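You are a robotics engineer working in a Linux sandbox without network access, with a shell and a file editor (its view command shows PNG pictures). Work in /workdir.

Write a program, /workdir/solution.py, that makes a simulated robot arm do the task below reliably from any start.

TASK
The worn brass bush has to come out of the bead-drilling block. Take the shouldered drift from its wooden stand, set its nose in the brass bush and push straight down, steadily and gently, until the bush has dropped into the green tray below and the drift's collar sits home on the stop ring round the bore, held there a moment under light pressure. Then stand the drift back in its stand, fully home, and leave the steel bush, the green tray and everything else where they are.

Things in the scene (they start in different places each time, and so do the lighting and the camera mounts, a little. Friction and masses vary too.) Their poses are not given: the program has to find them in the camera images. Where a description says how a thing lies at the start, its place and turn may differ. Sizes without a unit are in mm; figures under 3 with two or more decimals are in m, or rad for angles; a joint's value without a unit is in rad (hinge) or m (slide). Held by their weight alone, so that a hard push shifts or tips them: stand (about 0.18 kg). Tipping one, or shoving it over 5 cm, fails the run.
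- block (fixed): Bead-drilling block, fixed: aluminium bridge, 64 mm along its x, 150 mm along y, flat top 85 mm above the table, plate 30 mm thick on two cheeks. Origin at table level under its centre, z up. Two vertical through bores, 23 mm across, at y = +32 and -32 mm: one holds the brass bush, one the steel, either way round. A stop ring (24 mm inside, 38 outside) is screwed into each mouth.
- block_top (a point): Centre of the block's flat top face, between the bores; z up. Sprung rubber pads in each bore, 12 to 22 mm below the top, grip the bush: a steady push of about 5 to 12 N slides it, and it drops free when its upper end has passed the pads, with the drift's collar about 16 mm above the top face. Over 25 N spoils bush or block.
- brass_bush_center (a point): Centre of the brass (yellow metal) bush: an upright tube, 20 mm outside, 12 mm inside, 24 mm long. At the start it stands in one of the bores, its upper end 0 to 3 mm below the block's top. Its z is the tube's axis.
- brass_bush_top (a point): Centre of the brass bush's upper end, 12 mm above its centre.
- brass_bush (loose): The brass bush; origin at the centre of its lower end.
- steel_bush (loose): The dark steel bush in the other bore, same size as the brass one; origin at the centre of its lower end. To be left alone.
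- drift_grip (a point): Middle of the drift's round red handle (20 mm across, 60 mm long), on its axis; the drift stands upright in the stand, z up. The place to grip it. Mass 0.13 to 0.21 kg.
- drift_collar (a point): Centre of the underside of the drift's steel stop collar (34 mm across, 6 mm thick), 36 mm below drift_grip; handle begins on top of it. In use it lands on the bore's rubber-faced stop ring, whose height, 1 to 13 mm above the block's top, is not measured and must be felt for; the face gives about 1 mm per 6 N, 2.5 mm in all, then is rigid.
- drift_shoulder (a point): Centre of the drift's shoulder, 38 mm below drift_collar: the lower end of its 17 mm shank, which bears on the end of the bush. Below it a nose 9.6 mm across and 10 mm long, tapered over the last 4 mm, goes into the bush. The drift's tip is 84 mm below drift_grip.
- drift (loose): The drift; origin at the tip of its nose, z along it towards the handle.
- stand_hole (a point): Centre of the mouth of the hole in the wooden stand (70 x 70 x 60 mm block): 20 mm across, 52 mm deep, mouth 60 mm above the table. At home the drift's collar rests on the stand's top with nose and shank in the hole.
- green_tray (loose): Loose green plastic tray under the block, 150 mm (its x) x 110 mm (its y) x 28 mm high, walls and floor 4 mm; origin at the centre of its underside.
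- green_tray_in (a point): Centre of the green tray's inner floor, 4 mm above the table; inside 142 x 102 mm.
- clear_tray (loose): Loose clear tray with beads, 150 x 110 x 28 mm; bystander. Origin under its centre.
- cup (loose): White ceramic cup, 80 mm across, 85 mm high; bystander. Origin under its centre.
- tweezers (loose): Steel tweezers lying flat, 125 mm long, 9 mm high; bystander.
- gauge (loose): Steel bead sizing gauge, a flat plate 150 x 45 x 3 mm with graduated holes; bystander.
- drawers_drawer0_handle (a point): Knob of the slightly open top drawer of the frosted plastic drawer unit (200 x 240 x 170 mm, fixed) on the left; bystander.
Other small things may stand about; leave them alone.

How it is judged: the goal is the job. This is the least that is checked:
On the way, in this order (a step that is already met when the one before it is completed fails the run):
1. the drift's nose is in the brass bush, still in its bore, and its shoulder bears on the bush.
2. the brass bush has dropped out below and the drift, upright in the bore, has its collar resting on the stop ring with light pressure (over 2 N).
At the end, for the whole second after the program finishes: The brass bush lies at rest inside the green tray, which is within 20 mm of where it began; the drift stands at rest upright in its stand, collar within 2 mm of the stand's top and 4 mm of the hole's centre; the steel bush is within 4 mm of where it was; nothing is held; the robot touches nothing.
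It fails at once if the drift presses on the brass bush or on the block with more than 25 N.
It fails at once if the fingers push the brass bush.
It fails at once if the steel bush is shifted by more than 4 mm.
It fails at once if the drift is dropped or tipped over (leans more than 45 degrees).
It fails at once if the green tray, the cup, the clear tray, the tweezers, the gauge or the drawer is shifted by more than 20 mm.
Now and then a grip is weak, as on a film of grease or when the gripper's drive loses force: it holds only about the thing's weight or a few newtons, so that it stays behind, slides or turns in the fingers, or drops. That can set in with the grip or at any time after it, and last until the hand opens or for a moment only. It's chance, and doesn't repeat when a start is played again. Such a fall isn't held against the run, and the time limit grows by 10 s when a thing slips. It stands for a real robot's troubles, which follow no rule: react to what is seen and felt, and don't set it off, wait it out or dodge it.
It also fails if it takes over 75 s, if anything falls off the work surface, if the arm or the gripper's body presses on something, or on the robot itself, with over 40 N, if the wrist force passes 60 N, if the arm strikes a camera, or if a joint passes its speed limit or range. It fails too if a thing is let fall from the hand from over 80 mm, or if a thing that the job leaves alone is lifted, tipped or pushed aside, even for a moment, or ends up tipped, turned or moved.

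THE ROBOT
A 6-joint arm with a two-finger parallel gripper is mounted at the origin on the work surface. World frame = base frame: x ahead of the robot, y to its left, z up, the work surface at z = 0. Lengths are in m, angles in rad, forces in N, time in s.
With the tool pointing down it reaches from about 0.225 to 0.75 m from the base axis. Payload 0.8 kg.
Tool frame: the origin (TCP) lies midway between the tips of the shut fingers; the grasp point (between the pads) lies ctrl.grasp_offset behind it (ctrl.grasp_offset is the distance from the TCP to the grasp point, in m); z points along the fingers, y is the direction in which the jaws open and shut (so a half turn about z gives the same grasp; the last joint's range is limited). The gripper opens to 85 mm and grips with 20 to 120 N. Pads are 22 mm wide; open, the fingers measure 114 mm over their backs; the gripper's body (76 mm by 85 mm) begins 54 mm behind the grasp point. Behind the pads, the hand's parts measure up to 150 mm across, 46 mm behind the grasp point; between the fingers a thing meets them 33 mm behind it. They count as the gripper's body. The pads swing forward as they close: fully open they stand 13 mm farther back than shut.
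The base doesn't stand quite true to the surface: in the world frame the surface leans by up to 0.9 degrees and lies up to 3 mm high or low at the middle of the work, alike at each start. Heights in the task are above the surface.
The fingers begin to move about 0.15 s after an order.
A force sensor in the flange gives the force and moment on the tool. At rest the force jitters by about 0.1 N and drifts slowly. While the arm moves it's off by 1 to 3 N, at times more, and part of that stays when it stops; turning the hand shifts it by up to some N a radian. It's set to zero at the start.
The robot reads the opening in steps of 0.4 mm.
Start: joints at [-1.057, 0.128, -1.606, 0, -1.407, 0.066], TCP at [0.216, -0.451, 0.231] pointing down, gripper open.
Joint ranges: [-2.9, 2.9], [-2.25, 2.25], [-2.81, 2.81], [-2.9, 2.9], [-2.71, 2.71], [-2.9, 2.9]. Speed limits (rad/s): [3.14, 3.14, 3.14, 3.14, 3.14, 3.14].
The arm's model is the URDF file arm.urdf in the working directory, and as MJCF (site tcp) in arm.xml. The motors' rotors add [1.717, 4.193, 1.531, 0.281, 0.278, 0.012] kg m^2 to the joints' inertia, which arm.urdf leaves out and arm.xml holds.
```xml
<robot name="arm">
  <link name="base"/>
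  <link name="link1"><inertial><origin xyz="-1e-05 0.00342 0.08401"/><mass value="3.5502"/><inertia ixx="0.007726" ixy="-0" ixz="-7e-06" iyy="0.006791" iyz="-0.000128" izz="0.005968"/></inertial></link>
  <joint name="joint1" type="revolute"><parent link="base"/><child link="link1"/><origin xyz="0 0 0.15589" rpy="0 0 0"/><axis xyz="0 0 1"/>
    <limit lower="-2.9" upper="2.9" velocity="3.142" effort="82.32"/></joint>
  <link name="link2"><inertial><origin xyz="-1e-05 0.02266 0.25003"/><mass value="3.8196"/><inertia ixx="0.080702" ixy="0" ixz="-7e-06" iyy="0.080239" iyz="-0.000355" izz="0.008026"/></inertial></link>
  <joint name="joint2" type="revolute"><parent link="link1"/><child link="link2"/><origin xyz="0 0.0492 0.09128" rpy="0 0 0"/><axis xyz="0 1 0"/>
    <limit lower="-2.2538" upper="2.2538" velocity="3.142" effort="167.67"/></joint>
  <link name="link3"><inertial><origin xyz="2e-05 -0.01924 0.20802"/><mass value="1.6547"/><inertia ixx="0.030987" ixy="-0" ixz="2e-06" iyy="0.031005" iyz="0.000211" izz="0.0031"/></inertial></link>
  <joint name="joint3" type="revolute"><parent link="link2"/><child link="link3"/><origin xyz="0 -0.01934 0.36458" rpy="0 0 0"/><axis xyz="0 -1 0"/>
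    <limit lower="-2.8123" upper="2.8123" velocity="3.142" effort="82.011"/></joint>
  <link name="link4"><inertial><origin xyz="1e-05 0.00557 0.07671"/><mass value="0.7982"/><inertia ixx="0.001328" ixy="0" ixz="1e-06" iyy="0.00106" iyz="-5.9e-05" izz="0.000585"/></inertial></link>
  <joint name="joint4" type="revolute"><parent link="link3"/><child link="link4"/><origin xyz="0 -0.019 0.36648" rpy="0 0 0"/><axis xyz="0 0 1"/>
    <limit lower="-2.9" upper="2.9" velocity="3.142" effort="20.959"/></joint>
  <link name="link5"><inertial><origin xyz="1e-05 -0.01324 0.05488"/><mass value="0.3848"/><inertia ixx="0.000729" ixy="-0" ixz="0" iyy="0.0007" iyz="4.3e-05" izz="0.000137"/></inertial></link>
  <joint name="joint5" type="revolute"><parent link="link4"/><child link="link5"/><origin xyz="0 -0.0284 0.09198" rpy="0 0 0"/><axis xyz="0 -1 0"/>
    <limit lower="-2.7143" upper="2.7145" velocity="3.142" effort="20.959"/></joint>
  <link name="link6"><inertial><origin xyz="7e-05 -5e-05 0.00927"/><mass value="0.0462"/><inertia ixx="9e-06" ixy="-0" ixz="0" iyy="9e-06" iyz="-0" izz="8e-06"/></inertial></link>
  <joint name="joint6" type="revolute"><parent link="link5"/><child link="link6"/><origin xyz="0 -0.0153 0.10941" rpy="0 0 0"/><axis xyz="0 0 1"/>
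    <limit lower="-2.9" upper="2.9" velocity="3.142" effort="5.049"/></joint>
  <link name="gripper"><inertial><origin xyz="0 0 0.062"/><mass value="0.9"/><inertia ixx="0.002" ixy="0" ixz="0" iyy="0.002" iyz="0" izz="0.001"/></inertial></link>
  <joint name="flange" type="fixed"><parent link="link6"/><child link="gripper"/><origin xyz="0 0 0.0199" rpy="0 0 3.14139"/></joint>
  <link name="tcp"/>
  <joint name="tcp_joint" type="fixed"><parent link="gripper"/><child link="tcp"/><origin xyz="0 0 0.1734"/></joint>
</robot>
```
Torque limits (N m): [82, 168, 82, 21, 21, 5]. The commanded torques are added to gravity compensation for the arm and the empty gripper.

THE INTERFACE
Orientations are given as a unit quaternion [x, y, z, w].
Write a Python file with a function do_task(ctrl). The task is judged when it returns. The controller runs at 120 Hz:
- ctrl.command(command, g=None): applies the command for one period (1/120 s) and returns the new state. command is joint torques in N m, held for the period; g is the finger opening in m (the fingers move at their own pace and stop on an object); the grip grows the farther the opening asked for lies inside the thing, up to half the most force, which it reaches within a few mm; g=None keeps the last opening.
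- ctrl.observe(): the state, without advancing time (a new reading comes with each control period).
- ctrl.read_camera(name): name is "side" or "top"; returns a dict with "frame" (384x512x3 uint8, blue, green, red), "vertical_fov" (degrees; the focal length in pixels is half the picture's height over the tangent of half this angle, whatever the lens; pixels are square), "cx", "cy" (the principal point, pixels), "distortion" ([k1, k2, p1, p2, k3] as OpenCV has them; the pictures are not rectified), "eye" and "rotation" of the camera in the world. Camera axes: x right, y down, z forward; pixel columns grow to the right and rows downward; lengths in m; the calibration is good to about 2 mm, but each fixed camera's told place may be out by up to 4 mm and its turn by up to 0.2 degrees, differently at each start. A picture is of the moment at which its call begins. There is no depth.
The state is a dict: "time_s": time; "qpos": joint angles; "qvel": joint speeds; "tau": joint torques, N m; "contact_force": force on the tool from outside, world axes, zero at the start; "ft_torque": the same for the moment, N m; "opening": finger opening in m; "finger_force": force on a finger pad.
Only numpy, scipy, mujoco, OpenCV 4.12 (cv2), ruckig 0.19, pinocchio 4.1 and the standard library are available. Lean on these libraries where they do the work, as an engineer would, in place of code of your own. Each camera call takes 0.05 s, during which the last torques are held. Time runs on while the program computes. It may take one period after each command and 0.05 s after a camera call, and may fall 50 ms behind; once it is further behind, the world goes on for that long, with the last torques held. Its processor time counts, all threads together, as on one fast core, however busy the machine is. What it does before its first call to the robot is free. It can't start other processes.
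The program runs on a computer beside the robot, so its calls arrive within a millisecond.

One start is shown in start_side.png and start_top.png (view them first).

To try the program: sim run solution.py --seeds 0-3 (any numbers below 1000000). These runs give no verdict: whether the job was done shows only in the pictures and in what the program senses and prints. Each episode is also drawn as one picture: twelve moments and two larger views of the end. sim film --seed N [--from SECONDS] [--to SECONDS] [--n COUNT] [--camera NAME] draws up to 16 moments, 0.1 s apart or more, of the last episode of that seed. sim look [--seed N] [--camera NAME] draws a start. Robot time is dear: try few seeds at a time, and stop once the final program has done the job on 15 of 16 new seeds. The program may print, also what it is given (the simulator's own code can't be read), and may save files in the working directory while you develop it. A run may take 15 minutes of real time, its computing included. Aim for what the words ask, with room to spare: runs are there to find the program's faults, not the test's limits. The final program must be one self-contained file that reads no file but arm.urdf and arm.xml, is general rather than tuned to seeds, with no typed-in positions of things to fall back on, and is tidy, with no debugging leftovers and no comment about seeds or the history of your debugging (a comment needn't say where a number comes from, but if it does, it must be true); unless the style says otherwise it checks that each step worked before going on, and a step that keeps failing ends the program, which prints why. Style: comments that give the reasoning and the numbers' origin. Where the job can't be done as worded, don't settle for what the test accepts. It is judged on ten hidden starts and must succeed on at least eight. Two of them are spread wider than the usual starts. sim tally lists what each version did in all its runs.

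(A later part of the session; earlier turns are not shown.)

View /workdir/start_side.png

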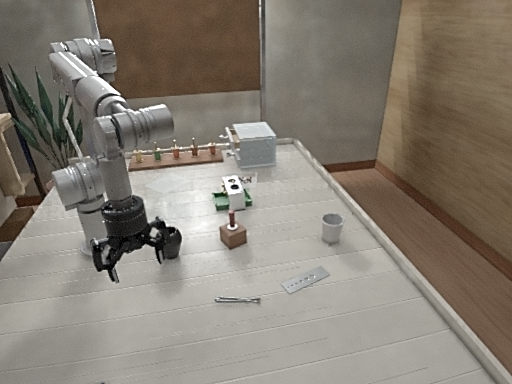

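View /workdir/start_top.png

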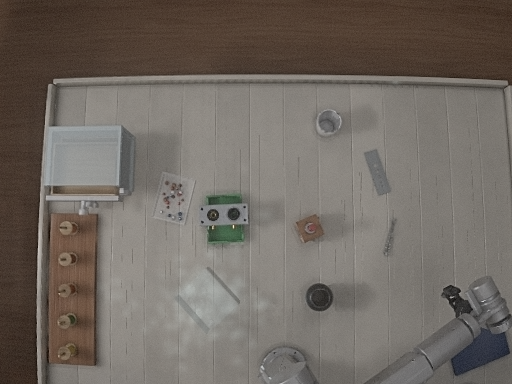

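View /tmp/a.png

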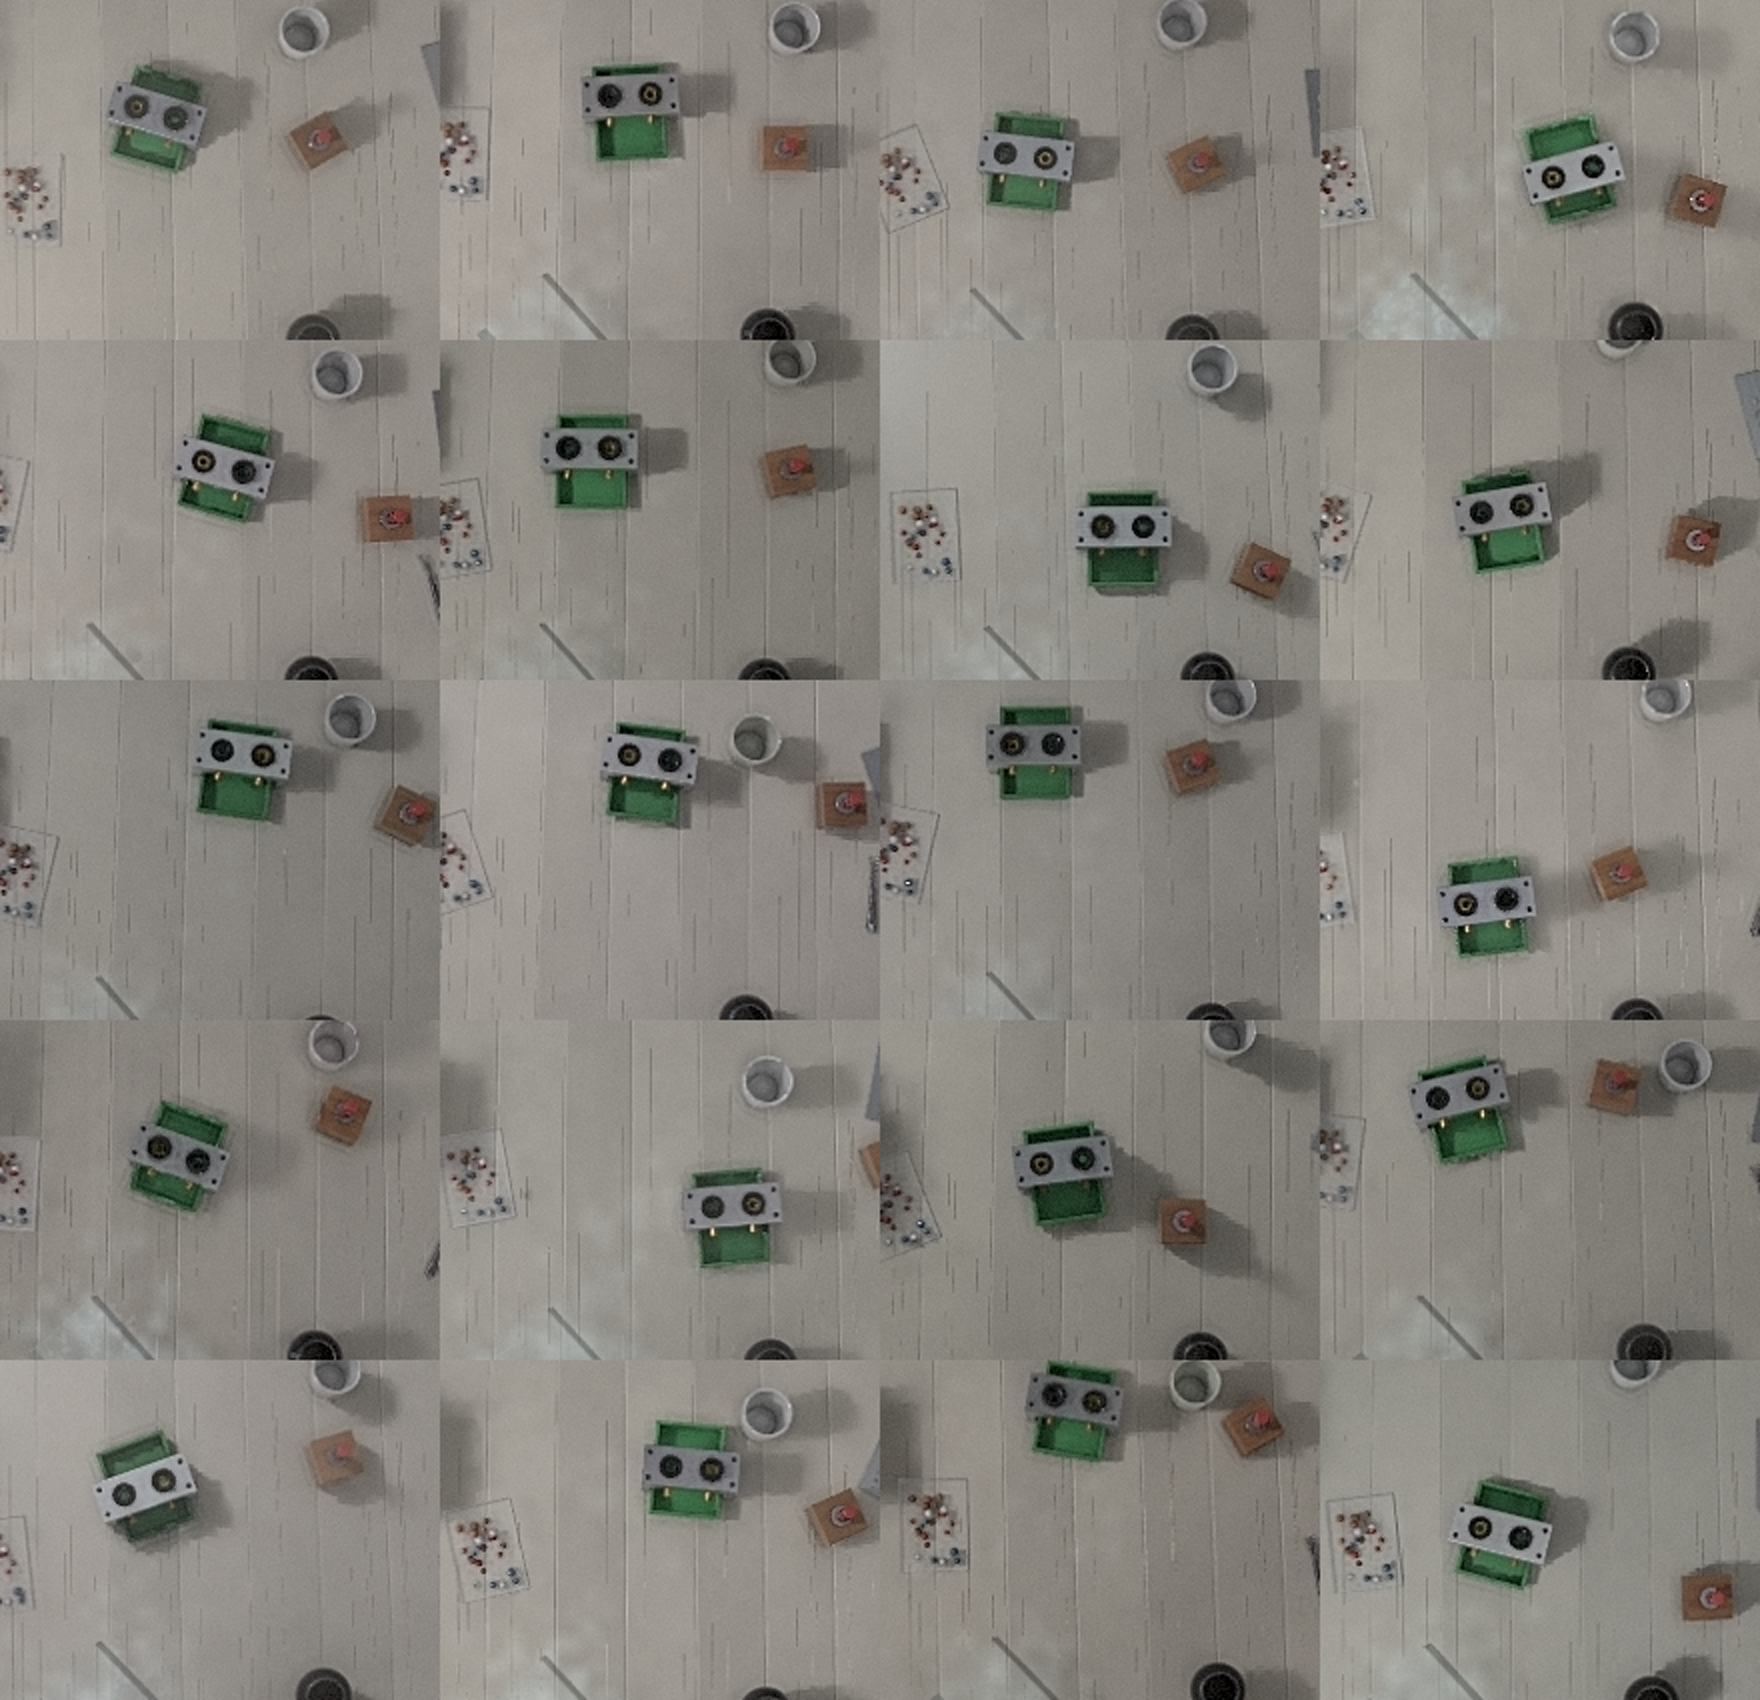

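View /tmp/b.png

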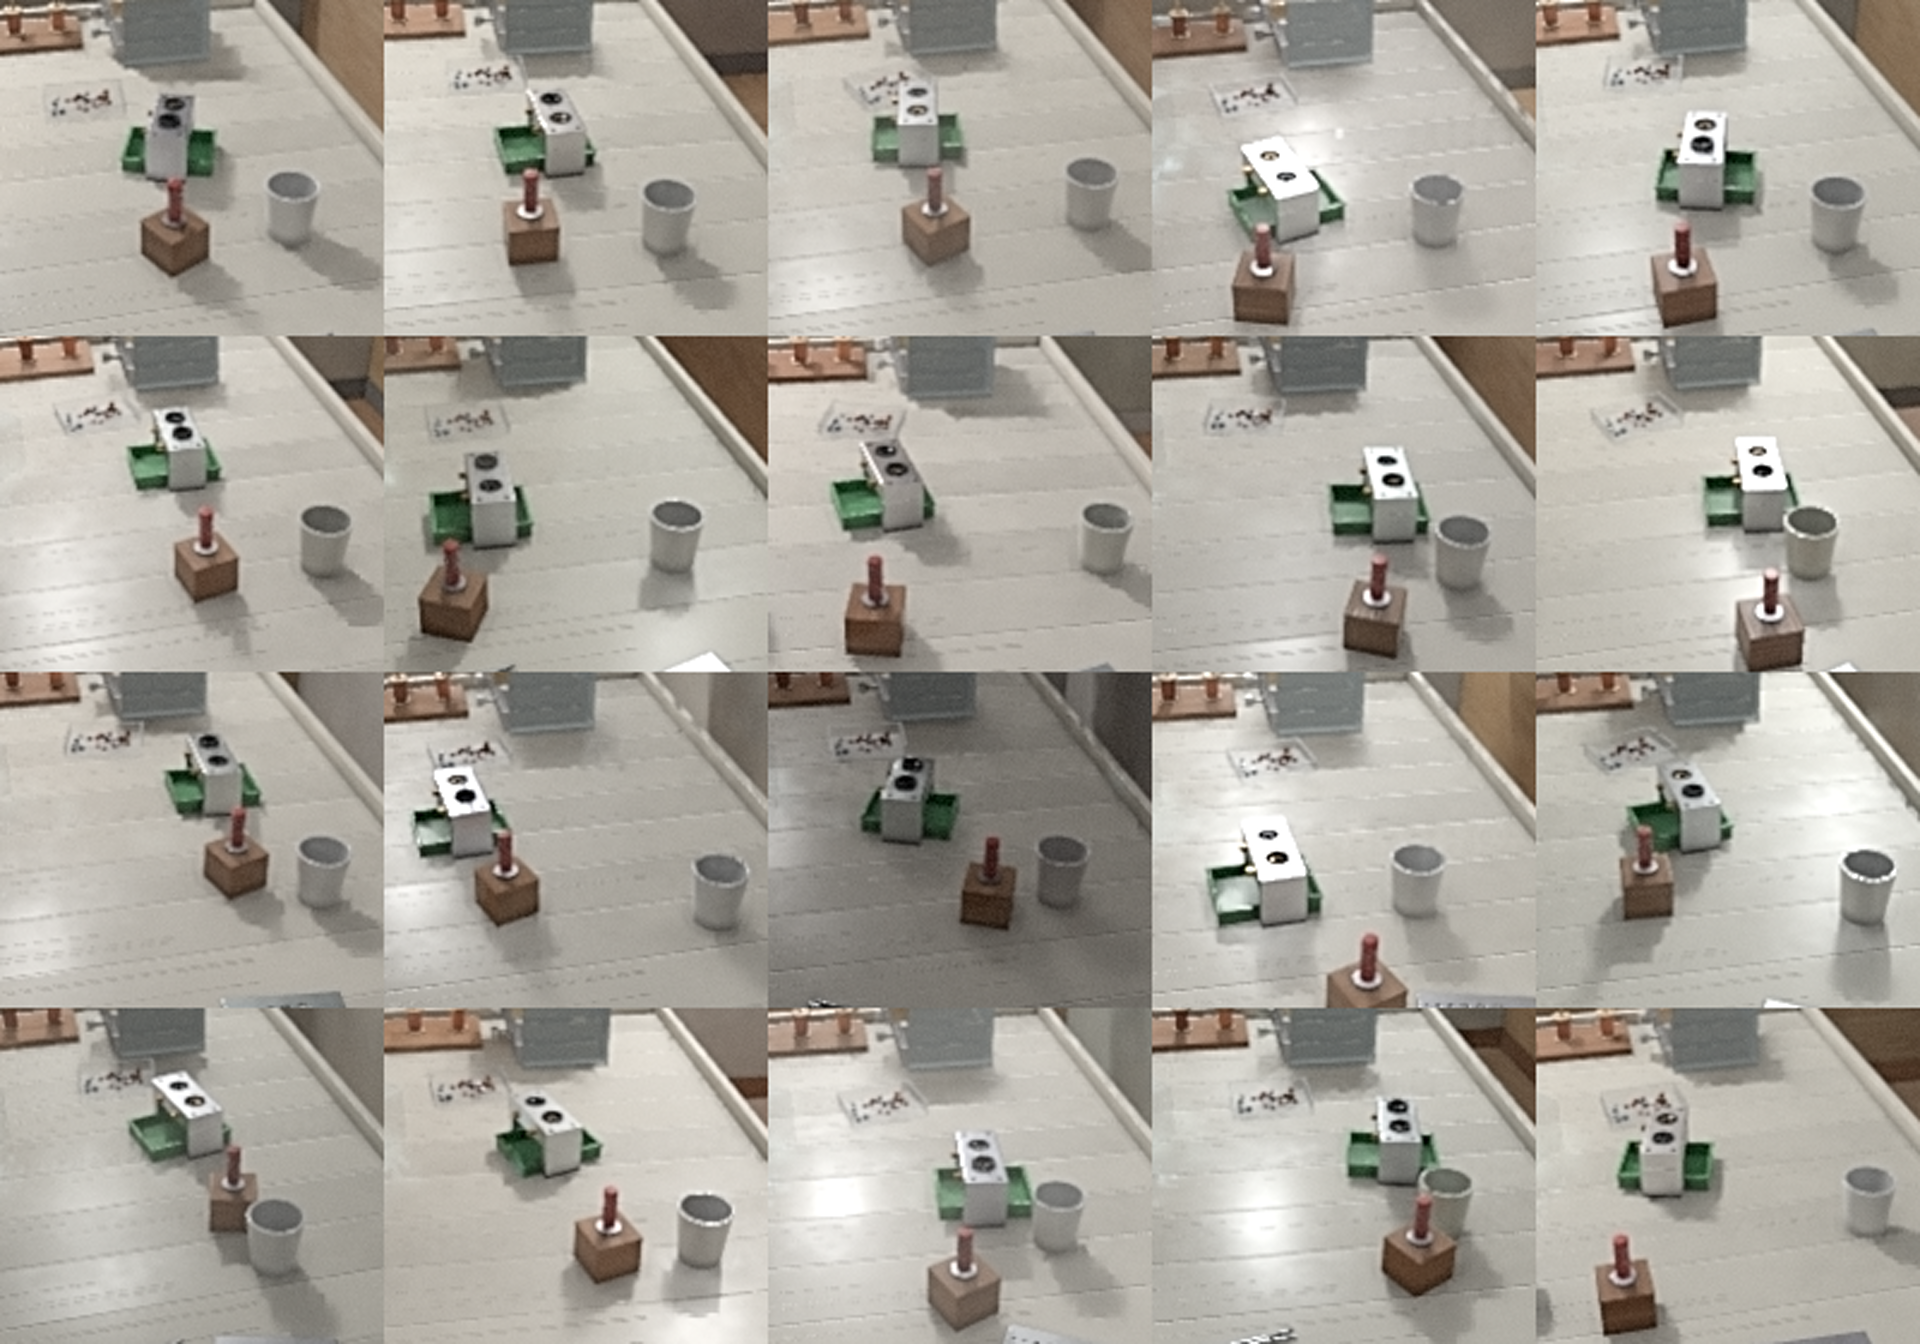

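```bash
cd /workdir; cat > dev/vis.py <<'E'
import itertools
import cv2
import numpy as np
from scipy.optimize import least_squares
from scipy.spatial.transform import Rotation

BLOCK_TOP = 0.085
BORE_PITCH = 0.064
RING_R = 0.019
STAND_TOP = 0.060
STAND_HALF = 0.035
COLLAR_R, COLLAR_T = 0.017, 0.006
HANDLE_R, HANDLE_L = 0.010, 0.060
class Failure(Exception):
    pass
#VIS
class View:
    """The mean of a few pictures from one camera, with its projection."""

    def __init__(self, shots):
        shot = shots[0]
        self.image = np.mean([s["frame"] for s in shots], axis=0, dtype=np.float32)
        self.focal = self.image.shape[0] / 2 / np.tan(np.radians(shot["vertical_fov"]) / 2)
        self.K = np.array([[self.focal, 0, shot["cx"]], [0, self.focal, shot["cy"]], [0, 0, 1]])
        self.dist = np.asarray(shot["distortion"], float)
        self.eye = np.asarray(shot["eye"], float)
        self.to_world = Rotation.from_quat(shot["rotation"])
        self.rvec = self.to_world.inv().as_rotvec()
        self.tvec = -self.to_world.inv().apply(self.eye)

    def project(self, points):
        points = np.ascontiguousarray(points, float).reshape(-1, 3)
        return cv2.projectPoints(points, self.rvec, self.tvec, self.K, self.dist)[0][:, 0]

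    def sample(self, points):
        """Colours seen at an (n, m, 3) array of world points."""
        uv = self.project(points).reshape(*points.shape[:2], 2).astype(np.float32)
        return cv2.remap(self.image, uv, None, cv2.INTER_LINEAR, borderMode=cv2.BORDER_REPLICATE)

    def plan(self, centre, half, z, step):
        """A map of the level plane at height z: colours, and each cell's xy."""
        ticks = np.arange(-half, half + step / 2, step)
        xy = np.stack(np.meshgrid(ticks, ticks, indexing="ij"), axis=-1) + centre
        return self.sample(np.dstack([xy, np.full(xy.shape[:2], z)])), xy

    def pixels_in(self, points):
        """The pixels (column, row) inside the outline of some world points."""
        mask = np.zeros(self.image.shape[:2], np.uint8)
        cv2.fillConvexPoly(mask, cv2.convexHull(np.round(self.project(points)).astype(np.int32)), 1)
        return np.argwhere(mask)[:, ::-1]

    def coverage(self, points, pixels):
        """The share of each pixel that the convex solid spanned by the points covers."""
        uv = self.project(points)
        hull = uv[cv2.convexHull(uv.astype(np.float32), returnPoints=False)[:, 0]]
        edges = np.roll(hull, -1, axis=0) - hull
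        normals = edges[:, ::-1] * [1, -1] / np.linalg.norm(edges, axis=1, keepdims=True)
        outside = (pixels @ normals.T - np.sum(hull * normals, axis=1)).max(axis=1)
        return 0.5 - 0.5 * np.tanh(outside / 0.6)  # edges are blurred over about a pixel

    def fit(self, solids, guess, pixels):
        """Move a model until its drawing matches the picture; returns pose and misfit.

        solids(pose) lists convex solids from back to front. Each gets the one
        colour that fits best, so nothing is assumed about the lighting.
        """
        seen = self.image[pixels[:, 1], pixels[:, 0]]

        def residual(pose):
            shares = np.ones((len(pixels), 1))
            for solid in solids(pose):
                cover = self.coverage(solid, pixels)[:, None]
                shares = np.hstack([shares * (1 - cover), cover])
            return (shares @ np.linalg.lstsq(shares, seen, rcond=1e-3)[0] - seen).ravel()

        result = least_squares(residual, guess, x_scale="jac", loss="soft_l1", f_scale=8, ftol=1e-4, max_nfev=20)
        return result.x, np.sqrt(np.mean(result.fun ** 2))


def prism(centre, radius, heights, corners=24, turn=0.0):
    """Corners of an upright regular prism; with the default count, a cylinder."""
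    angles = turn + 2 * np.pi * (np.arange(corners) + 0.5) / corners
    xy = np.asarray(centre) + radius * np.column_stack([np.cos(angles), np.sin(angles)])
    return np.vstack([np.column_stack([xy, np.full(corners, z)]) for z in heights])


def redness(image):
    """High for the handle. Wood and brass are also yellowish, which counts against them."""
    b, g, r = np.moveaxis(image, -1, 0)
    return (r - g - 1.5 * np.abs(g - b)) / (r + g + b + 30)


def match_disc(values, step, inner, outer):
    """Mean over a disc, and mean over the band round it, at each cell of a map."""
    ticks = np.arange(-round(outer / step), round(outer / step) + 1) * step
    radius = np.hypot(*np.meshgrid(ticks, ticks))
    masks = radius <= inner, (radius > inner) & (radius <= outer)
    return [cv2.filter2D(values, -1, (m / m.sum()).astype(np.float32)) for m in masks]


WORK_CENTRE, WORK_HALF, MAP_STEP = np.array([0.45, 0.0]), 0.45, 0.003


def find_bores(top):
    """The centres of the two bores, as the top camera has them."""
    colours, xy = top.plan(WORK_CENTRE, WORK_HALF, BLOCK_TOP, MAP_STEP)
    b, g, r = np.moveaxis(colours, -1, 0)
    green = (g > 1.2 * np.maximum(r, b) + 3).astype(np.float32)
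    near_tray = match_disc(green, MAP_STEP, 0.08, 0.09)[0] > 0.05
    disc, band = match_disc(colours.mean(axis=-1), MAP_STEP, RING_R, 0.030)
    darkness = near_tray * (1 - disc / (band + 1))
    peaks = np.argwhere((darkness == cv2.dilate(darkness, np.ones((7, 7)))) & (darkness > 0.2))
    pairs = [(darkness[tuple(i)] + darkness[tuple(j)], xy[tuple(i)], xy[tuple(j)])
             for i, j in itertools.combinations(peaks, 2)
             if abs(np.linalg.norm(i - j) * MAP_STEP - BORE_PITCH) < 0.007]
    if not pairs:
        raise Failure("no pair of stop rings seen over a green tray")
    bores = []
    for guess in max(pairs, key=lambda pair: pair[0])[1:]:
        # The ring is drawn at the middle of its 1 to 13 mm range of heights. Only its outer
        # edge is fitted, as the look of the bush inside it changes with the light.
        pixels = top.pixels_in(prism(guess, 0.027, [BLOCK_TOP]))
        pixels = pixels[top.coverage(prism(guess, 0.013, [BLOCK_TOP + 0.004]), pixels) < 0.5]
        bores.append(top.fit(lambda c: [prism(c, RING_R, [BLOCK_TOP, BLOCK_TOP + 0.007])], guess, pixels)[0])
    middle, span = np.mean(bores, axis=0), bores[1] - bores[0]
    print('pitch', np.linalg.norm(span), len(pairs), max(p[0] for p in pairs))#DBG
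    if abs(np.linalg.norm(span) - BORE_PITCH) > 0.003:
        raise Failure("the two rings seen are not 64 mm apart")
    return [middle + side * span * BORE_PITCH / 2 / np.linalg.norm(span) for side in (-1, 1)]


def yellowness(top, bore):
    """How much yellower than grey the end of the bush in a bore looks, in grey levels."""
    colours, xy = top.plan(bore, 0.011, BLOCK_TOP, 0.001)
    b, g, r = colours[np.linalg.norm(xy - bore, axis=-1) < 0.011].mean(axis=0)
    return r - b


def find_drift(top):
    """The centre of the stand, with the drift at home in it, as the top camera has it."""
    collar_top = STAND_TOP + COLLAR_T
    handle_top = collar_top + HANDLE_L
    colours, xy = top.plan(WORK_CENTRE, WORK_HALF, handle_top - 0.01, MAP_STEP)
    red = match_disc(redness(colours), MAP_STEP, HANDLE_R, 0.02)[0]
    # Red beads don't stand on a square of wood.
    b, g, r = np.moveaxis(top.plan(WORK_CENTRE, WORK_HALF, STAND_TOP, MAP_STEP)[0], -1, 0)
    wood = ((r > 1.2 * g) & (g > 1.08 * b)).astype(np.float32)
    on_wood = match_disc(wood, MAP_STEP, 0.022, STAND_HALF)[1]
    round_it = match_disc(wood, MAP_STEP, 0.058, 0.075)[1]
    score = np.where((on_wood > 0.5) & (round_it < 0.3), red, -1)
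    best = np.unravel_index(score.argmax(), score.shape)
    print('red', score[best], on_wood[best], round_it[best])#DBG
    if score[best] < 0.02:
        raise Failure("no red handle seen on a wooden stand")

    def solids(pose):
        centre, turn = pose[:2], pose[2]
        return [prism(centre, STAND_HALF * 2 ** 0.5, [0, STAND_TOP], 4, turn),
                prism(centre, STAND_HALF * 2 ** 0.5, [STAND_TOP], 4, turn),
                prism(centre, COLLAR_R, [STAND_TOP, collar_top]),
                prism(centre, HANDLE_R, [collar_top, handle_top]),
                prism(centre, HANDLE_R, [handle_top])]

    pixels = top.pixels_in(prism(xy[best], 0.058, [STAND_TOP]))
    fits = [top.fit(solids, [*xy[best], turn], pixels) for turn in (0, np.pi / 6, np.pi / 3)]
    print([np.round(f[0],4).tolist()+[round(f[1],1)] for f in fits], xy[best])#DBG
    return min(fits, key=lambda fit: fit[1])[0][:2]
#ENDVIS
E
cat > dev/tvis.py <<'E'
import sys,glob,pickle,time; sys.path.insert(0,'dev')
from vis import *
caps=[pickle.load(open(f,'rb')) for f in sorted(glob.glob('dev/cap_*.pkl'))]
views=[View(c['top']) for c in caps]
for f in sorted(glob.glob('dev/looks/top_*.png')):
    s=dict(caps[2]['top'][0]); s['frame']=cv2.imread(f); views.append(View([s]))
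tiles=[]
for v in views:
    t=time.process_time()
    try:
        b=find_bores(v); d=find_drift(v)
    except Failure as e: print('FAIL',e); continue
    y=[yellowness(v,x) for x in b]
    print('==',np.round(b,3).tolist(),np.round(y,1),d.round(4),round(time.process_time()-t,2))
    row=[]
    for c,z,r in ((b[int(np.argmax(y))],0.089,.019),(b[int(np.argmin(y))],0.089,.019),(d,0.066,.017)):
        im=np.clip(v.plan(c,0.04,z,0.0005)[0]*1.4,0,255).astype(np.uint8); cv2.circle(im,(80,80),int(r/0.0005),(255,255,0),1); row.append(im)
    tiles.append(np.hstack(row))
while len(tiles)%4: tiles.append(tiles[0]*0)
cv2.imwrite('/tmp/a.png',np.vstack([np.hstack(tiles[i:i+4]) for i in range(0,len(tiles),4)]))
E
OMP_NUM_THREADS=1 python3 dev/tvis.py
```

View /tmp/a.png

```text
pitch 0.06383149714519822 3 1.3920157
red 0.16960149 0.9444445 3.297842e-17
[[0.6369, -0.1821, -0.4525, np.float64(12.2)], [0.6369, -0.1821, 1.1162, np.float64(12.2)], [0.6369, -0.182, 1.1148, np.float64(12.2)]] [ 0.636 -0.177]
== [[0.581, 0.079], [0.585, 0.015]] [-2.4 10.1] [ 0.6369 -0.1821] 0.54
pitch 0.06333802790611423 4 1.3462179
red 0.14874901 0.9920635 1.1607166e-17
[[0.4436, -0.1127, -0.4454, np.float64(15.5)], [0.4434, -0.1099, 1.0913, np.float64(15.1)], [0.4434, -0.1099, 1.0906, np.float64(15.1)]] [ 0.444 -0.108]
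== [[0.452, 0.13], [0.474, 0.191]] [18.7 -1.6] [ 0.4434 -0.1099] 0.49
pitch 0.06417623077299733 3 1.3772486
red 0.1557358 1.0 3.8549412e-18
[[0.5524, -0.0912, -0.1467, np.float64(12.3)], [0.5524, -0.0913, -0.1449, np.float64(12.3)], [0.5524, -0.0912, 1.4242, np.float64(12.3)]] [ 0.552 -0.084]
== [[0.504, 0.147], [0.522, 0.209]] [14.6 -2. ] [ 0.5524 -0.0912] 0.45
pitch 0.06382048390781635 3 1.3115038
red 0.17405099 0.9801588 4.3091765e-19
[[0.4316, -0.1138, 0.2517, np.float64(15.8)], [0.4317, -0.1138, 0.2546, np.float64(15.8)], [0.4234, -0.1155, 1.5242, np.float64(17.9)]] [ 0.432 -0.114]
== [[0.447, 0.269], [0.467, 0.208]] [-3.1 16.8] [ 0.4316 -0.1138] 0.49
pitch 0.06403271747480348 6 0.92597234
red 0.114359915 0.90079373 1.5123638e-17
[[0.5734, -0.12, 0.526, np.float64(11.2)], [0.5733, -0.12, 0.5258, np.float64(11.2)], [0.5733, -0.12, 0.5259, np.float64(11.2)]] [ 0.57  -0.117]
== [[0.6, 0.113], [0.617, 0.174]] [ 1.5 12.3] [ 0.5733 -0.12  ] 0.5
pitch 0.06492747856029774 2 1.2795103
red 0.17392509 0.97222227 -3.0488595e-18
[[0.5623, -0.1721, 0.0418, np.float64(11.2)], [0.5623, -0.1721, 0.0412, np.float64(11.2)], [0.5623, -0.1721, 1.6122, np.float64(11.2)]] [ 0.558 -0.159]
== [[0.635, 0.122], [0.64, 0.058]] [-0.8 19.9] [ 0.5623 -0.1721] 0.58
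pitch 0.06316786408486809 4 1.0620863
red 0.12826164 0.9880953 1.0867503e-17
[[0.5337, -0.1288, 0.2318, np.float64(11.9)], [0.5339, -0.1281, 0.2478, np.float64(11.9)], [0.5345, -0.1286, 0.8018, np.float64(13.0)]] [ 0.534 -0.114]
== [[0.537, 0.127], [0.543, 0.191]] [18.3 -0.3] [ 0.5337 -0.1288] 0.62
pitch 0.06466121097817629 3 1.3431852
red 0.15745203 0.98412704 -7.709882e-19
[[0.4769, -0.2179, -0.2879, np.float64(14.7)], [0.4767, -0.2175, 0.4865, np.float64(20.0)], [0.4769, -0.2179, 1.2831, np.float64(14.7)]] [ 0.474 -0.216]
== [[0.508, 0.02], [0.526, -0.041]] [20.  -3.2] [ 0.4769 -0.2179] 0.4
pitch 0.06538347949449533 5 1.3084025
red 0.19435276 0.9761905 3.7007435e-17
[[0.513, -0.2363, 0.0623, np.float64(12.9)], [0.513, -0.2363, 0.0625, np.float64(12.9)], [0.5131, -0.2379, 1.6353, np.float64(13.0)]] [ 0.51  -0.231]
== [[0.58, 0.006], [0.595, 0.068]] [-1.9 19.2] [ 0.513  -0.2363] 0.56
pitch 0.06544124600844575 3 1.412318
red 0.18587293 0.9960318 8.829224e-18
[[0.591, -0.1808, 0.1712, np.float64(11.9)], [0.591, -0.1808, 0.1715, np.float64(11.9)], [0.5902, -0.1816, 1.6865, np.float64(11.9)]] [ 0.591 -0.171]
== [[0.615, 0.187], [0.616, 0.123]] [-2.1 12.6] [ 0.5902 -0.1816] 0.72
pitch 0.06360161710940673 5 1.4098198
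red 0.17487378 0.9960318 2.4382502e-17
[[0.4261, -0.2238, -0.4278, np.float64(13.5)], [0.4256, -0.2248, 1.137, np.float64(13.6)], [0.4261, -0.2238, 1.1426, np.float64(13.5)]] [ 0.426 -0.219]
== [[0.493, 0.037], [0.494, -0.027]] [10.  -3.5] [ 0.4261 -0.2238] 0.4
pitch 0.06447929886292539 6 1.3764567
red 0.15144837 1.0 1.9006016e-17
[[0.4778, -0.2125, -0.2143, np.float64(14.9)], [0.4775, -0.2127, 0.5441, np.float64(18.9)], [0.4778, -0.2125, 1.3564, np.float64(14.9)]] [ 0.477 -0.21 ]
== [[0.514, 0.133], [0.526, 0.07]] [-1.8 10. ] [ 0.4778 -0.2125] 0.32
pitch 0.06553506603795439 6 1.4343088
red 0.17601846 0.97222227 1.8753733e-17
[[0.5836, -0.2727, -0.427, np.float64(12.7)], [0.5835, -0.2729, 1.14, np.float64(12.7)], [0.5847, -0.2701, 1.1514, np.float64(12.8)]] [ 0.585 -0.267]
== [[0.671, -0.025], [0.678, 0.039]] [16.4 -3.6] [ 0.5835 -0.2729] 0.52
pitch 0.06522327587911644 7 1.4087491
red 0.18609637 0.9761905 1.0303561e-17
[[0.6007, -0.2616, 0.0348, np.float64(13.9)], [0.6007, -0.2616, 0.0368, np.float64(13.9)], [0.6007, -0.2616, 1.6056, np.float64(13.9)]] [ 0.6   -0.261]
== [[0.662, 0.028], [0.669, 0.091]] [-2.6 14.7] [ 0.6007 -0.2616] 0.54
pitch 0.06420076850156792 2 1.315604
red 0.18239659 1.0 3.081248e-18
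[[0.6643, -0.1206, 0.3197, np.float64(11.4)], [0.6644, -0.1205, 0.3236, np.float64(11.4)], [0.6645, -0.1206, 0.3275, np.float64(11.4)]] [ 0.66  -0.108]
== [[0.686, 0.118], [0.686, 0.182]] [-2.2 12.8] [ 0.6643 -0.1206] 0.73
pitch 0.06410546548572449 4 1.3582826
red 0.16747643 0.9960318 -1.1950317e-17
[[0.4865, -0.0894, 0.4053, np.float64(12.4)], [0.4865, -0.0894, 0.4055, np.float64(12.4)], [0.4865, -0.0894, 0.4052, np.float64(12.4)]] [ 0.486 -0.087]
== [[0.433, 0.156], [0.442, 0.093]] [16.1 -2.4] [ 0.4865 -0.0894] 0.55
pitch 0.06431846597307597 4 1.3954117
red 0.18608722 1.0 4.0998774e-17
[[0.6502, -0.1617, -0.3836, np.float64(7.8)], [0.6502, -0.1616, 1.1869, np.float64(7.8)], [0.6502, -0.1616, 1.1869, np.float64(7.8)]] [ 0.648 -0.159]
== [[0.564, 0.077], [0.585, 0.138]] [-1.7 10. ] [ 0.6502 -0.1617] 0.54
pitch 0.06443353116586967 6 1.1407757
red 0.16566962 0.95634925 1.7071325e-17
[[0.5783, -0.3432, 0.3698, np.float64(11.0)], [0.5783, -0.3432, 0.37, np.float64(11.0)], [0.5783, -0.3432, 0.3703, np.float64(11.0)]] [ 0.579 -0.339]
== [[0.494, -0.041], [0.5, -0.105]] [-1. 14.] [ 0.5783 -0.3432] 0.46
pitch 0.06568964161858093 4 1.2771883
red 0.16579607 0.97222227 1.6094541e-17
[[0.4722, -0.0945, 0.0468, np.float64(14.2)], [0.4719, -0.0947, 0.0754, np.float64(14.2)], [0.4723, -0.0946, 1.5937, np.float64(14.2)]] [ 0.471 -0.093]
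== [[0.559, 0.133], [0.568, 0.07]] [15.3 -3.5] [ 0.4722 -0.0945] 0.54
pitch 0.06552654500673398 6 1.350083
red 0.17494681 0.9920635 9.474318e-18
[[0.6952, -0.0863, -0.1686, np.float64(12.4)], [0.695, -0.0883, -0.1507, np.float64(12.5)], [0.6952, -0.0863, 1.4022, np.float64(12.4)]] [ 0.693 -0.078]
== [[0.662, 0.204], [0.679, 0.143]] [-2.4 15.8] [ 0.6952 -0.0863] 0.57
pitch 0.06562585530416226 3 1.1861434
red 0.106732816 0.6666667 -2.4324309e-18
[[0.6409, -0.1568, 0.5027, np.float64(11.1)], [0.6406, -0.1574, 0.5235, np.float64(11.1)], [0.6397, -0.1612, 0.719, np.float64(11.2)]] [ 0.642 -0.15 ]
== [[0.572, 0.192], [0.595, 0.132]] [-1.3 11.4] [ 0.6406 -0.1574] 0.59
pitch 0.06527089298605154 4 1.2557924
red 0.15982069 0.97222227 -4.1440615e-18
[[0.5482, -0.2536, 0.4181, np.float64(12.8)], [0.5482, -0.2536, 0.4182, np.float64(12.8)], [0.5482, -0.2536, 0.4182, np.float64(12.8)]] [ 0.546 -0.252]
== [[0.616, -0.039], [0.62, 0.025]] [14.6 -2.6] [ 0.5482 -0.2536] 0.46
pitch 0.0650811729628027 3 1.2667809
red 0.19204159 0.9920635 1.5406418e-17
[[0.7028, -0.2137, -0.051, np.float64(13.4)], [0.6987, -0.2161, 0.5444, np.float64(12.2)], [0.7004, -0.2146, 0.6231, np.float64(12.5)]] [ 0.696 -0.213]
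== [[0.725, 0.053], [0.734, 0.116]] [13.6 -1. ] [ 0.6987 -0.2161] 0.46
pitch 0.06478552280251149 5 1.4034252
red 0.1763611 1.0 -2.2358659e-17
[[0.4187, -0.2358, 0.0321, np.float64(15.2)], [0.4187, -0.2358, 0.0322, np.float64(15.2)], [0.4187, -0.2358, 1.6029, np.float64(15.2)]] [ 0.417 -0.234]
== [[0.507, 0.072], [0.521, 0.135]] [-2.3 14.4] [ 0.4187 -0.2358] 0.47
pitch 0.06367920957177822 9 1.3883197
red 0.18042679 0.9880953 9.3964814e-18
[[0.6118, -0.3037, -0.3187, np.float64(14.8)], [0.6107, -0.308, 1.2579, np.float64(14.9)], [0.6118, -0.3035, 1.2512, np.float64(14.8)]] [ 0.609 -0.3  ]
== [[0.703, -0.002], [0.711, -0.065]] [12.4 -1.3] [ 0.6118 -0.3035] 0.53
pitch 0.06456871836929415 2 1.126592
red 0.13880248 0.9761905 1.0201309e-17
[[0.456, -0.2288, 0.2107, np.float64(9.4)], [0.456, -0.2288, 0.2105, np.float64(9.4)], [0.456, -0.2288, 1.7813, np.float64(9.4)]] [ 0.456 -0.225]
== [[0.503, 0.049], [0.508, -0.015]] [0.7 7.9] [ 0.456  -0.2288] 0.45
pitch 0.06391162389917644 1 1.0583622
red 0.14119959 0.9444445 2.6080877e-17
[[0.657, -0.2794, 0.1582, np.float64(10.6)], [0.657, -0.2795, 0.1588, np.float64(10.6)], [0.657, -0.2796, 1.7228, np.float64(10.6)]] [ 0.657 -0.276]
== [[0.675, -0.027], [0.686, 0.036]] [ 1.2 10.7] [ 0.657  -0.2794] 0.49
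pitch 0.06431104195003441 5 1.3584058
red 0.21463418 0.98412704 4.1747802e-17
[[0.5107, -0.1516, -0.2721, np.float64(17.0)], [0.5097, -0.15, 0.9994, np.float64(17.8)], [0.5088, -0.1538, 1.2203, np.float64(17.3)]] [ 0.513 -0.147]
== [[0.568, 0.015], [0.581, 0.078]] [14.  -2.7] [ 0.5107 -0.1516] 0.63
pitch 0.06436295406335207 8 1.440805
red 0.17875297 0.968254 -1.1566279e-17
[[0.5407, -0.1562, 0.1428, np.float64(14.7)], [0.5445, -0.1499, 0.5865, np.float64(15.0)], [0.5415, -0.1548, 0.8323, np.float64(14.7)]] [ 0.54  -0.138]
== [[0.544, 0.249], [0.556, 0.186]] [ 9.9 -3.7] [ 0.5407 -0.1562] 0.53
pitch 0.06476790171428107 3 1.0119104
red 0.12731044 0.9484128 3.6786306e-18
[[0.5771, -0.1541, -0.1882, np.float64(10.9)], [0.5771, -0.1545, -0.1846, np.float64(10.9)], [0.5772, -0.1541, 1.3856, np.float64(10.9)]] [ 0.576 -0.147]
== [[0.675, 0.087], [0.686, 0.15]] [11.2  1.2] [ 0.5771 -0.1545] 0.59
pitch 0.06453640810855238 3 1.3371418
red 0.18164791 0.9920635 1.8951141e-17
[[0.6303, -0.2865, -0.1577, np.float64(13.9)], [0.6317, -0.293, -0.0619, np.float64(13.9)], [0.631, -0.2885, 1.3496, np.float64(13.9)]] [ 0.627 -0.282]
== [[0.532, 0.073], [0.555, 0.013]] [15.6 -1.5] [ 0.6303 -0.2865] 0.48
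pitch 0.06403468183976765 6 1.0976063
red 0.15699439 0.9880953 1.519582e-17
[[0.573, -0.1769, -0.4131, np.float64(13.9)], [0.5727, -0.1764, 1.127, np.float64(13.9)], [0.573, -0.1768, 1.1541, np.float64(13.8)]] [ 0.576 -0.171]
== [[0.537, 0.116], [0.556, 0.055]] [ 9.9 -1.5] [ 0.573  -0.1768] 0.58
pitch 0.06277176819327956 4 1.3571393
red 0.17142141 0.9920635 2.8260473e-17
[[0.5433, -0.2415, 0.4972, np.float64(14.1)], [0.5433, -0.2415, 0.4973, np.float64(14.1)], [0.5433, -0.2415, 0.4974, np.float64(14.1)]] [ 0.54  -0.237]
== [[0.619, 0.021], [0.623, 0.084]] [-2.3 12.8] [ 0.5433 -0.2415] 0.49
pitch 0.06456543451088602 4 1.2847584
red 0.18313995 0.9960318 3.3380903e-17
[[0.5516, -0.2918, -0.0715, np.float64(11.5)], [0.5517, -0.2919, -0.0716, np.float64(11.5)], [0.5516, -0.2918, 1.4993, np.float64(11.5)]] [ 0.549 -0.288]
== [[0.545, 0.021], [0.565, -0.04]] [-3.4 10.9] [ 0.5516 -0.2918] 0.48
pitch 0.06428760238659541 3 1.3214195
red 0.1607882 0.98412704 8.48087e-18
[[0.4392, -0.2398, -0.379, np.float64(15.1)], [0.4388, -0.2391, 0.4689, np.float64(16.7)], [0.4389, -0.2382, 1.1462, np.float64(15.0)]] [ 0.438 -0.237]
== [[0.461, -0.068], [0.465, -0.004]] [-2. 15.] [ 0.4389 -0.2382] 0.47
pitch 0.06453565121709975 7 1.3346281
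red 0.18824324 1.0 1.175757e-17
[[0.4811, -0.2167, -0.2371, np.float64(11.8)], [0.4789, -0.2201, 0.9765, np.float64(14.6)], [0.4811, -0.2167, 1.3336, np.float64(11.8)]] [ 0.48  -0.213]
== [[0.551, 0.05], [0.566, 0.112]] [-2.  13.7] [ 0.4811 -0.2167] 0.5
pitch 0.06415050407690799 7 1.420744
red 0.17366974 1.0 4.3688484e-17
[[0.4758, -0.2383, 0.121, np.float64(15.3)], [0.4789, -0.2327, 0.3303, np.float64(15.3)], [0.4757, -0.2416, 0.8493, np.float64(15.6)]] [ 0.48  -0.228]
== [[0.468, 0.068], [0.488, 0.008]] [17.2 -1.9] [ 0.4758 -0.2383] 0.56
pitch 0.06393042336628785 4 0.9106302
red 0.17452267 0.9801588 1.7958083e-17
[[0.4576, -0.2293, 0.4189, np.float64(13.5)], [0.4576, -0.2292, 0.4189, np.float64(13.5)], [0.4607, -0.2388, 0.4226, np.float64(13.8)]] [ 0.459 -0.225]
== [[0.541, 0.124], [0.547, 0.061]] [ 1.2 11.8] [ 0.4576 -0.2292] 0.53
pitch 0.06480585148782327 5 1.2222006
red 0.16811611 0.9960318 1.1051235e-17
[[0.4504, -0.2691, -0.1925, np.float64(13.9)], [0.4488, -0.2804, -0.1938, np.float64(13.4)], [0.4503, -0.2692, 1.3786, np.float64(13.9)]] [ 0.45  -0.267]
== [[0.506, 0.085], [0.521, 0.023]] [17.5  0.3] [ 0.4488 -0.2804] 0.5
pitch 0.06462131321278161 5 1.2073648
red 0.19137402 0.9761905 2.5812644e-17
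[[0.4727, -0.3001, 0.0402, np.float64(14.3)], [0.4692, -0.3033, 0.2068, np.float64(14.9)], [0.4646, -0.3072, 1.127, np.float64(14.9)]] [ 0.474 -0.297]
== [[0.456, 0.009], [0.479, -0.051]] [ 6.7 -2. ] [ 0.4727 -0.3001] 0.56
pitch 0.06598469679757973 2 1.0951054
red 0.17085867 0.9761905 5.7324795e-18
[[0.5552, -0.1584, 0.4428, np.float64(14.2)], [0.555, -0.1579, 0.4543, np.float64(14.2)], [0.5551, -0.1581, 0.4531, np.float64(14.2)]] [ 0.552 -0.156]
== [[0.544, 0.028], [0.548, 0.092]] [10.7  1.8] [ 0.555  -0.1579] 0.52
pitch 0.06451348372810559 5 1.3143742
red 0.16262054 0.9960318 1.4478147e-17
[[0.5553, -0.2568, 0.4351, np.float64(16.4)], [0.5556, -0.2568, 0.4389, np.float64(16.4)], [0.5519, -0.2622, 0.7701, np.float64(16.7)]] [ 0.558 -0.252]
== [[0.627, -0.019], [0.635, -0.082]] [10.6 -2.6] [ 0.5553 -0.2568] 0.54
pitch 0.06357895382804281 1 0.9586195
red 0.13390553 0.9960318 3.505627e-17
[[0.6818, -0.1465, -0.0154, np.float64(10.3)], [0.6818, -0.1492, 0.0246, np.float64(10.4)], [0.6818, -0.1465, 1.5554, np.float64(10.3)]] [ 0.678 -0.141]
== [[0.635, 0.169], [0.657, 0.109]] [2.3 6.6] [ 0.6818 -0.1465] 0.55
pitch 0.06310952958337986 5 1.126008
red 0.1521711 0.9642858 7.324388e-18
[[0.5444, -0.1278, -0.4794, np.float64(10.9)], [0.5443, -0.128, 1.0872, np.float64(10.9)], [0.5444, -0.1277, 1.0869, np.float64(10.9)]] [ 0.543 -0.123]
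== [[0.475, 0.168], [0.495, 0.229]] [19.6  1. ] [ 0.5444 -0.1277] 0.56
```

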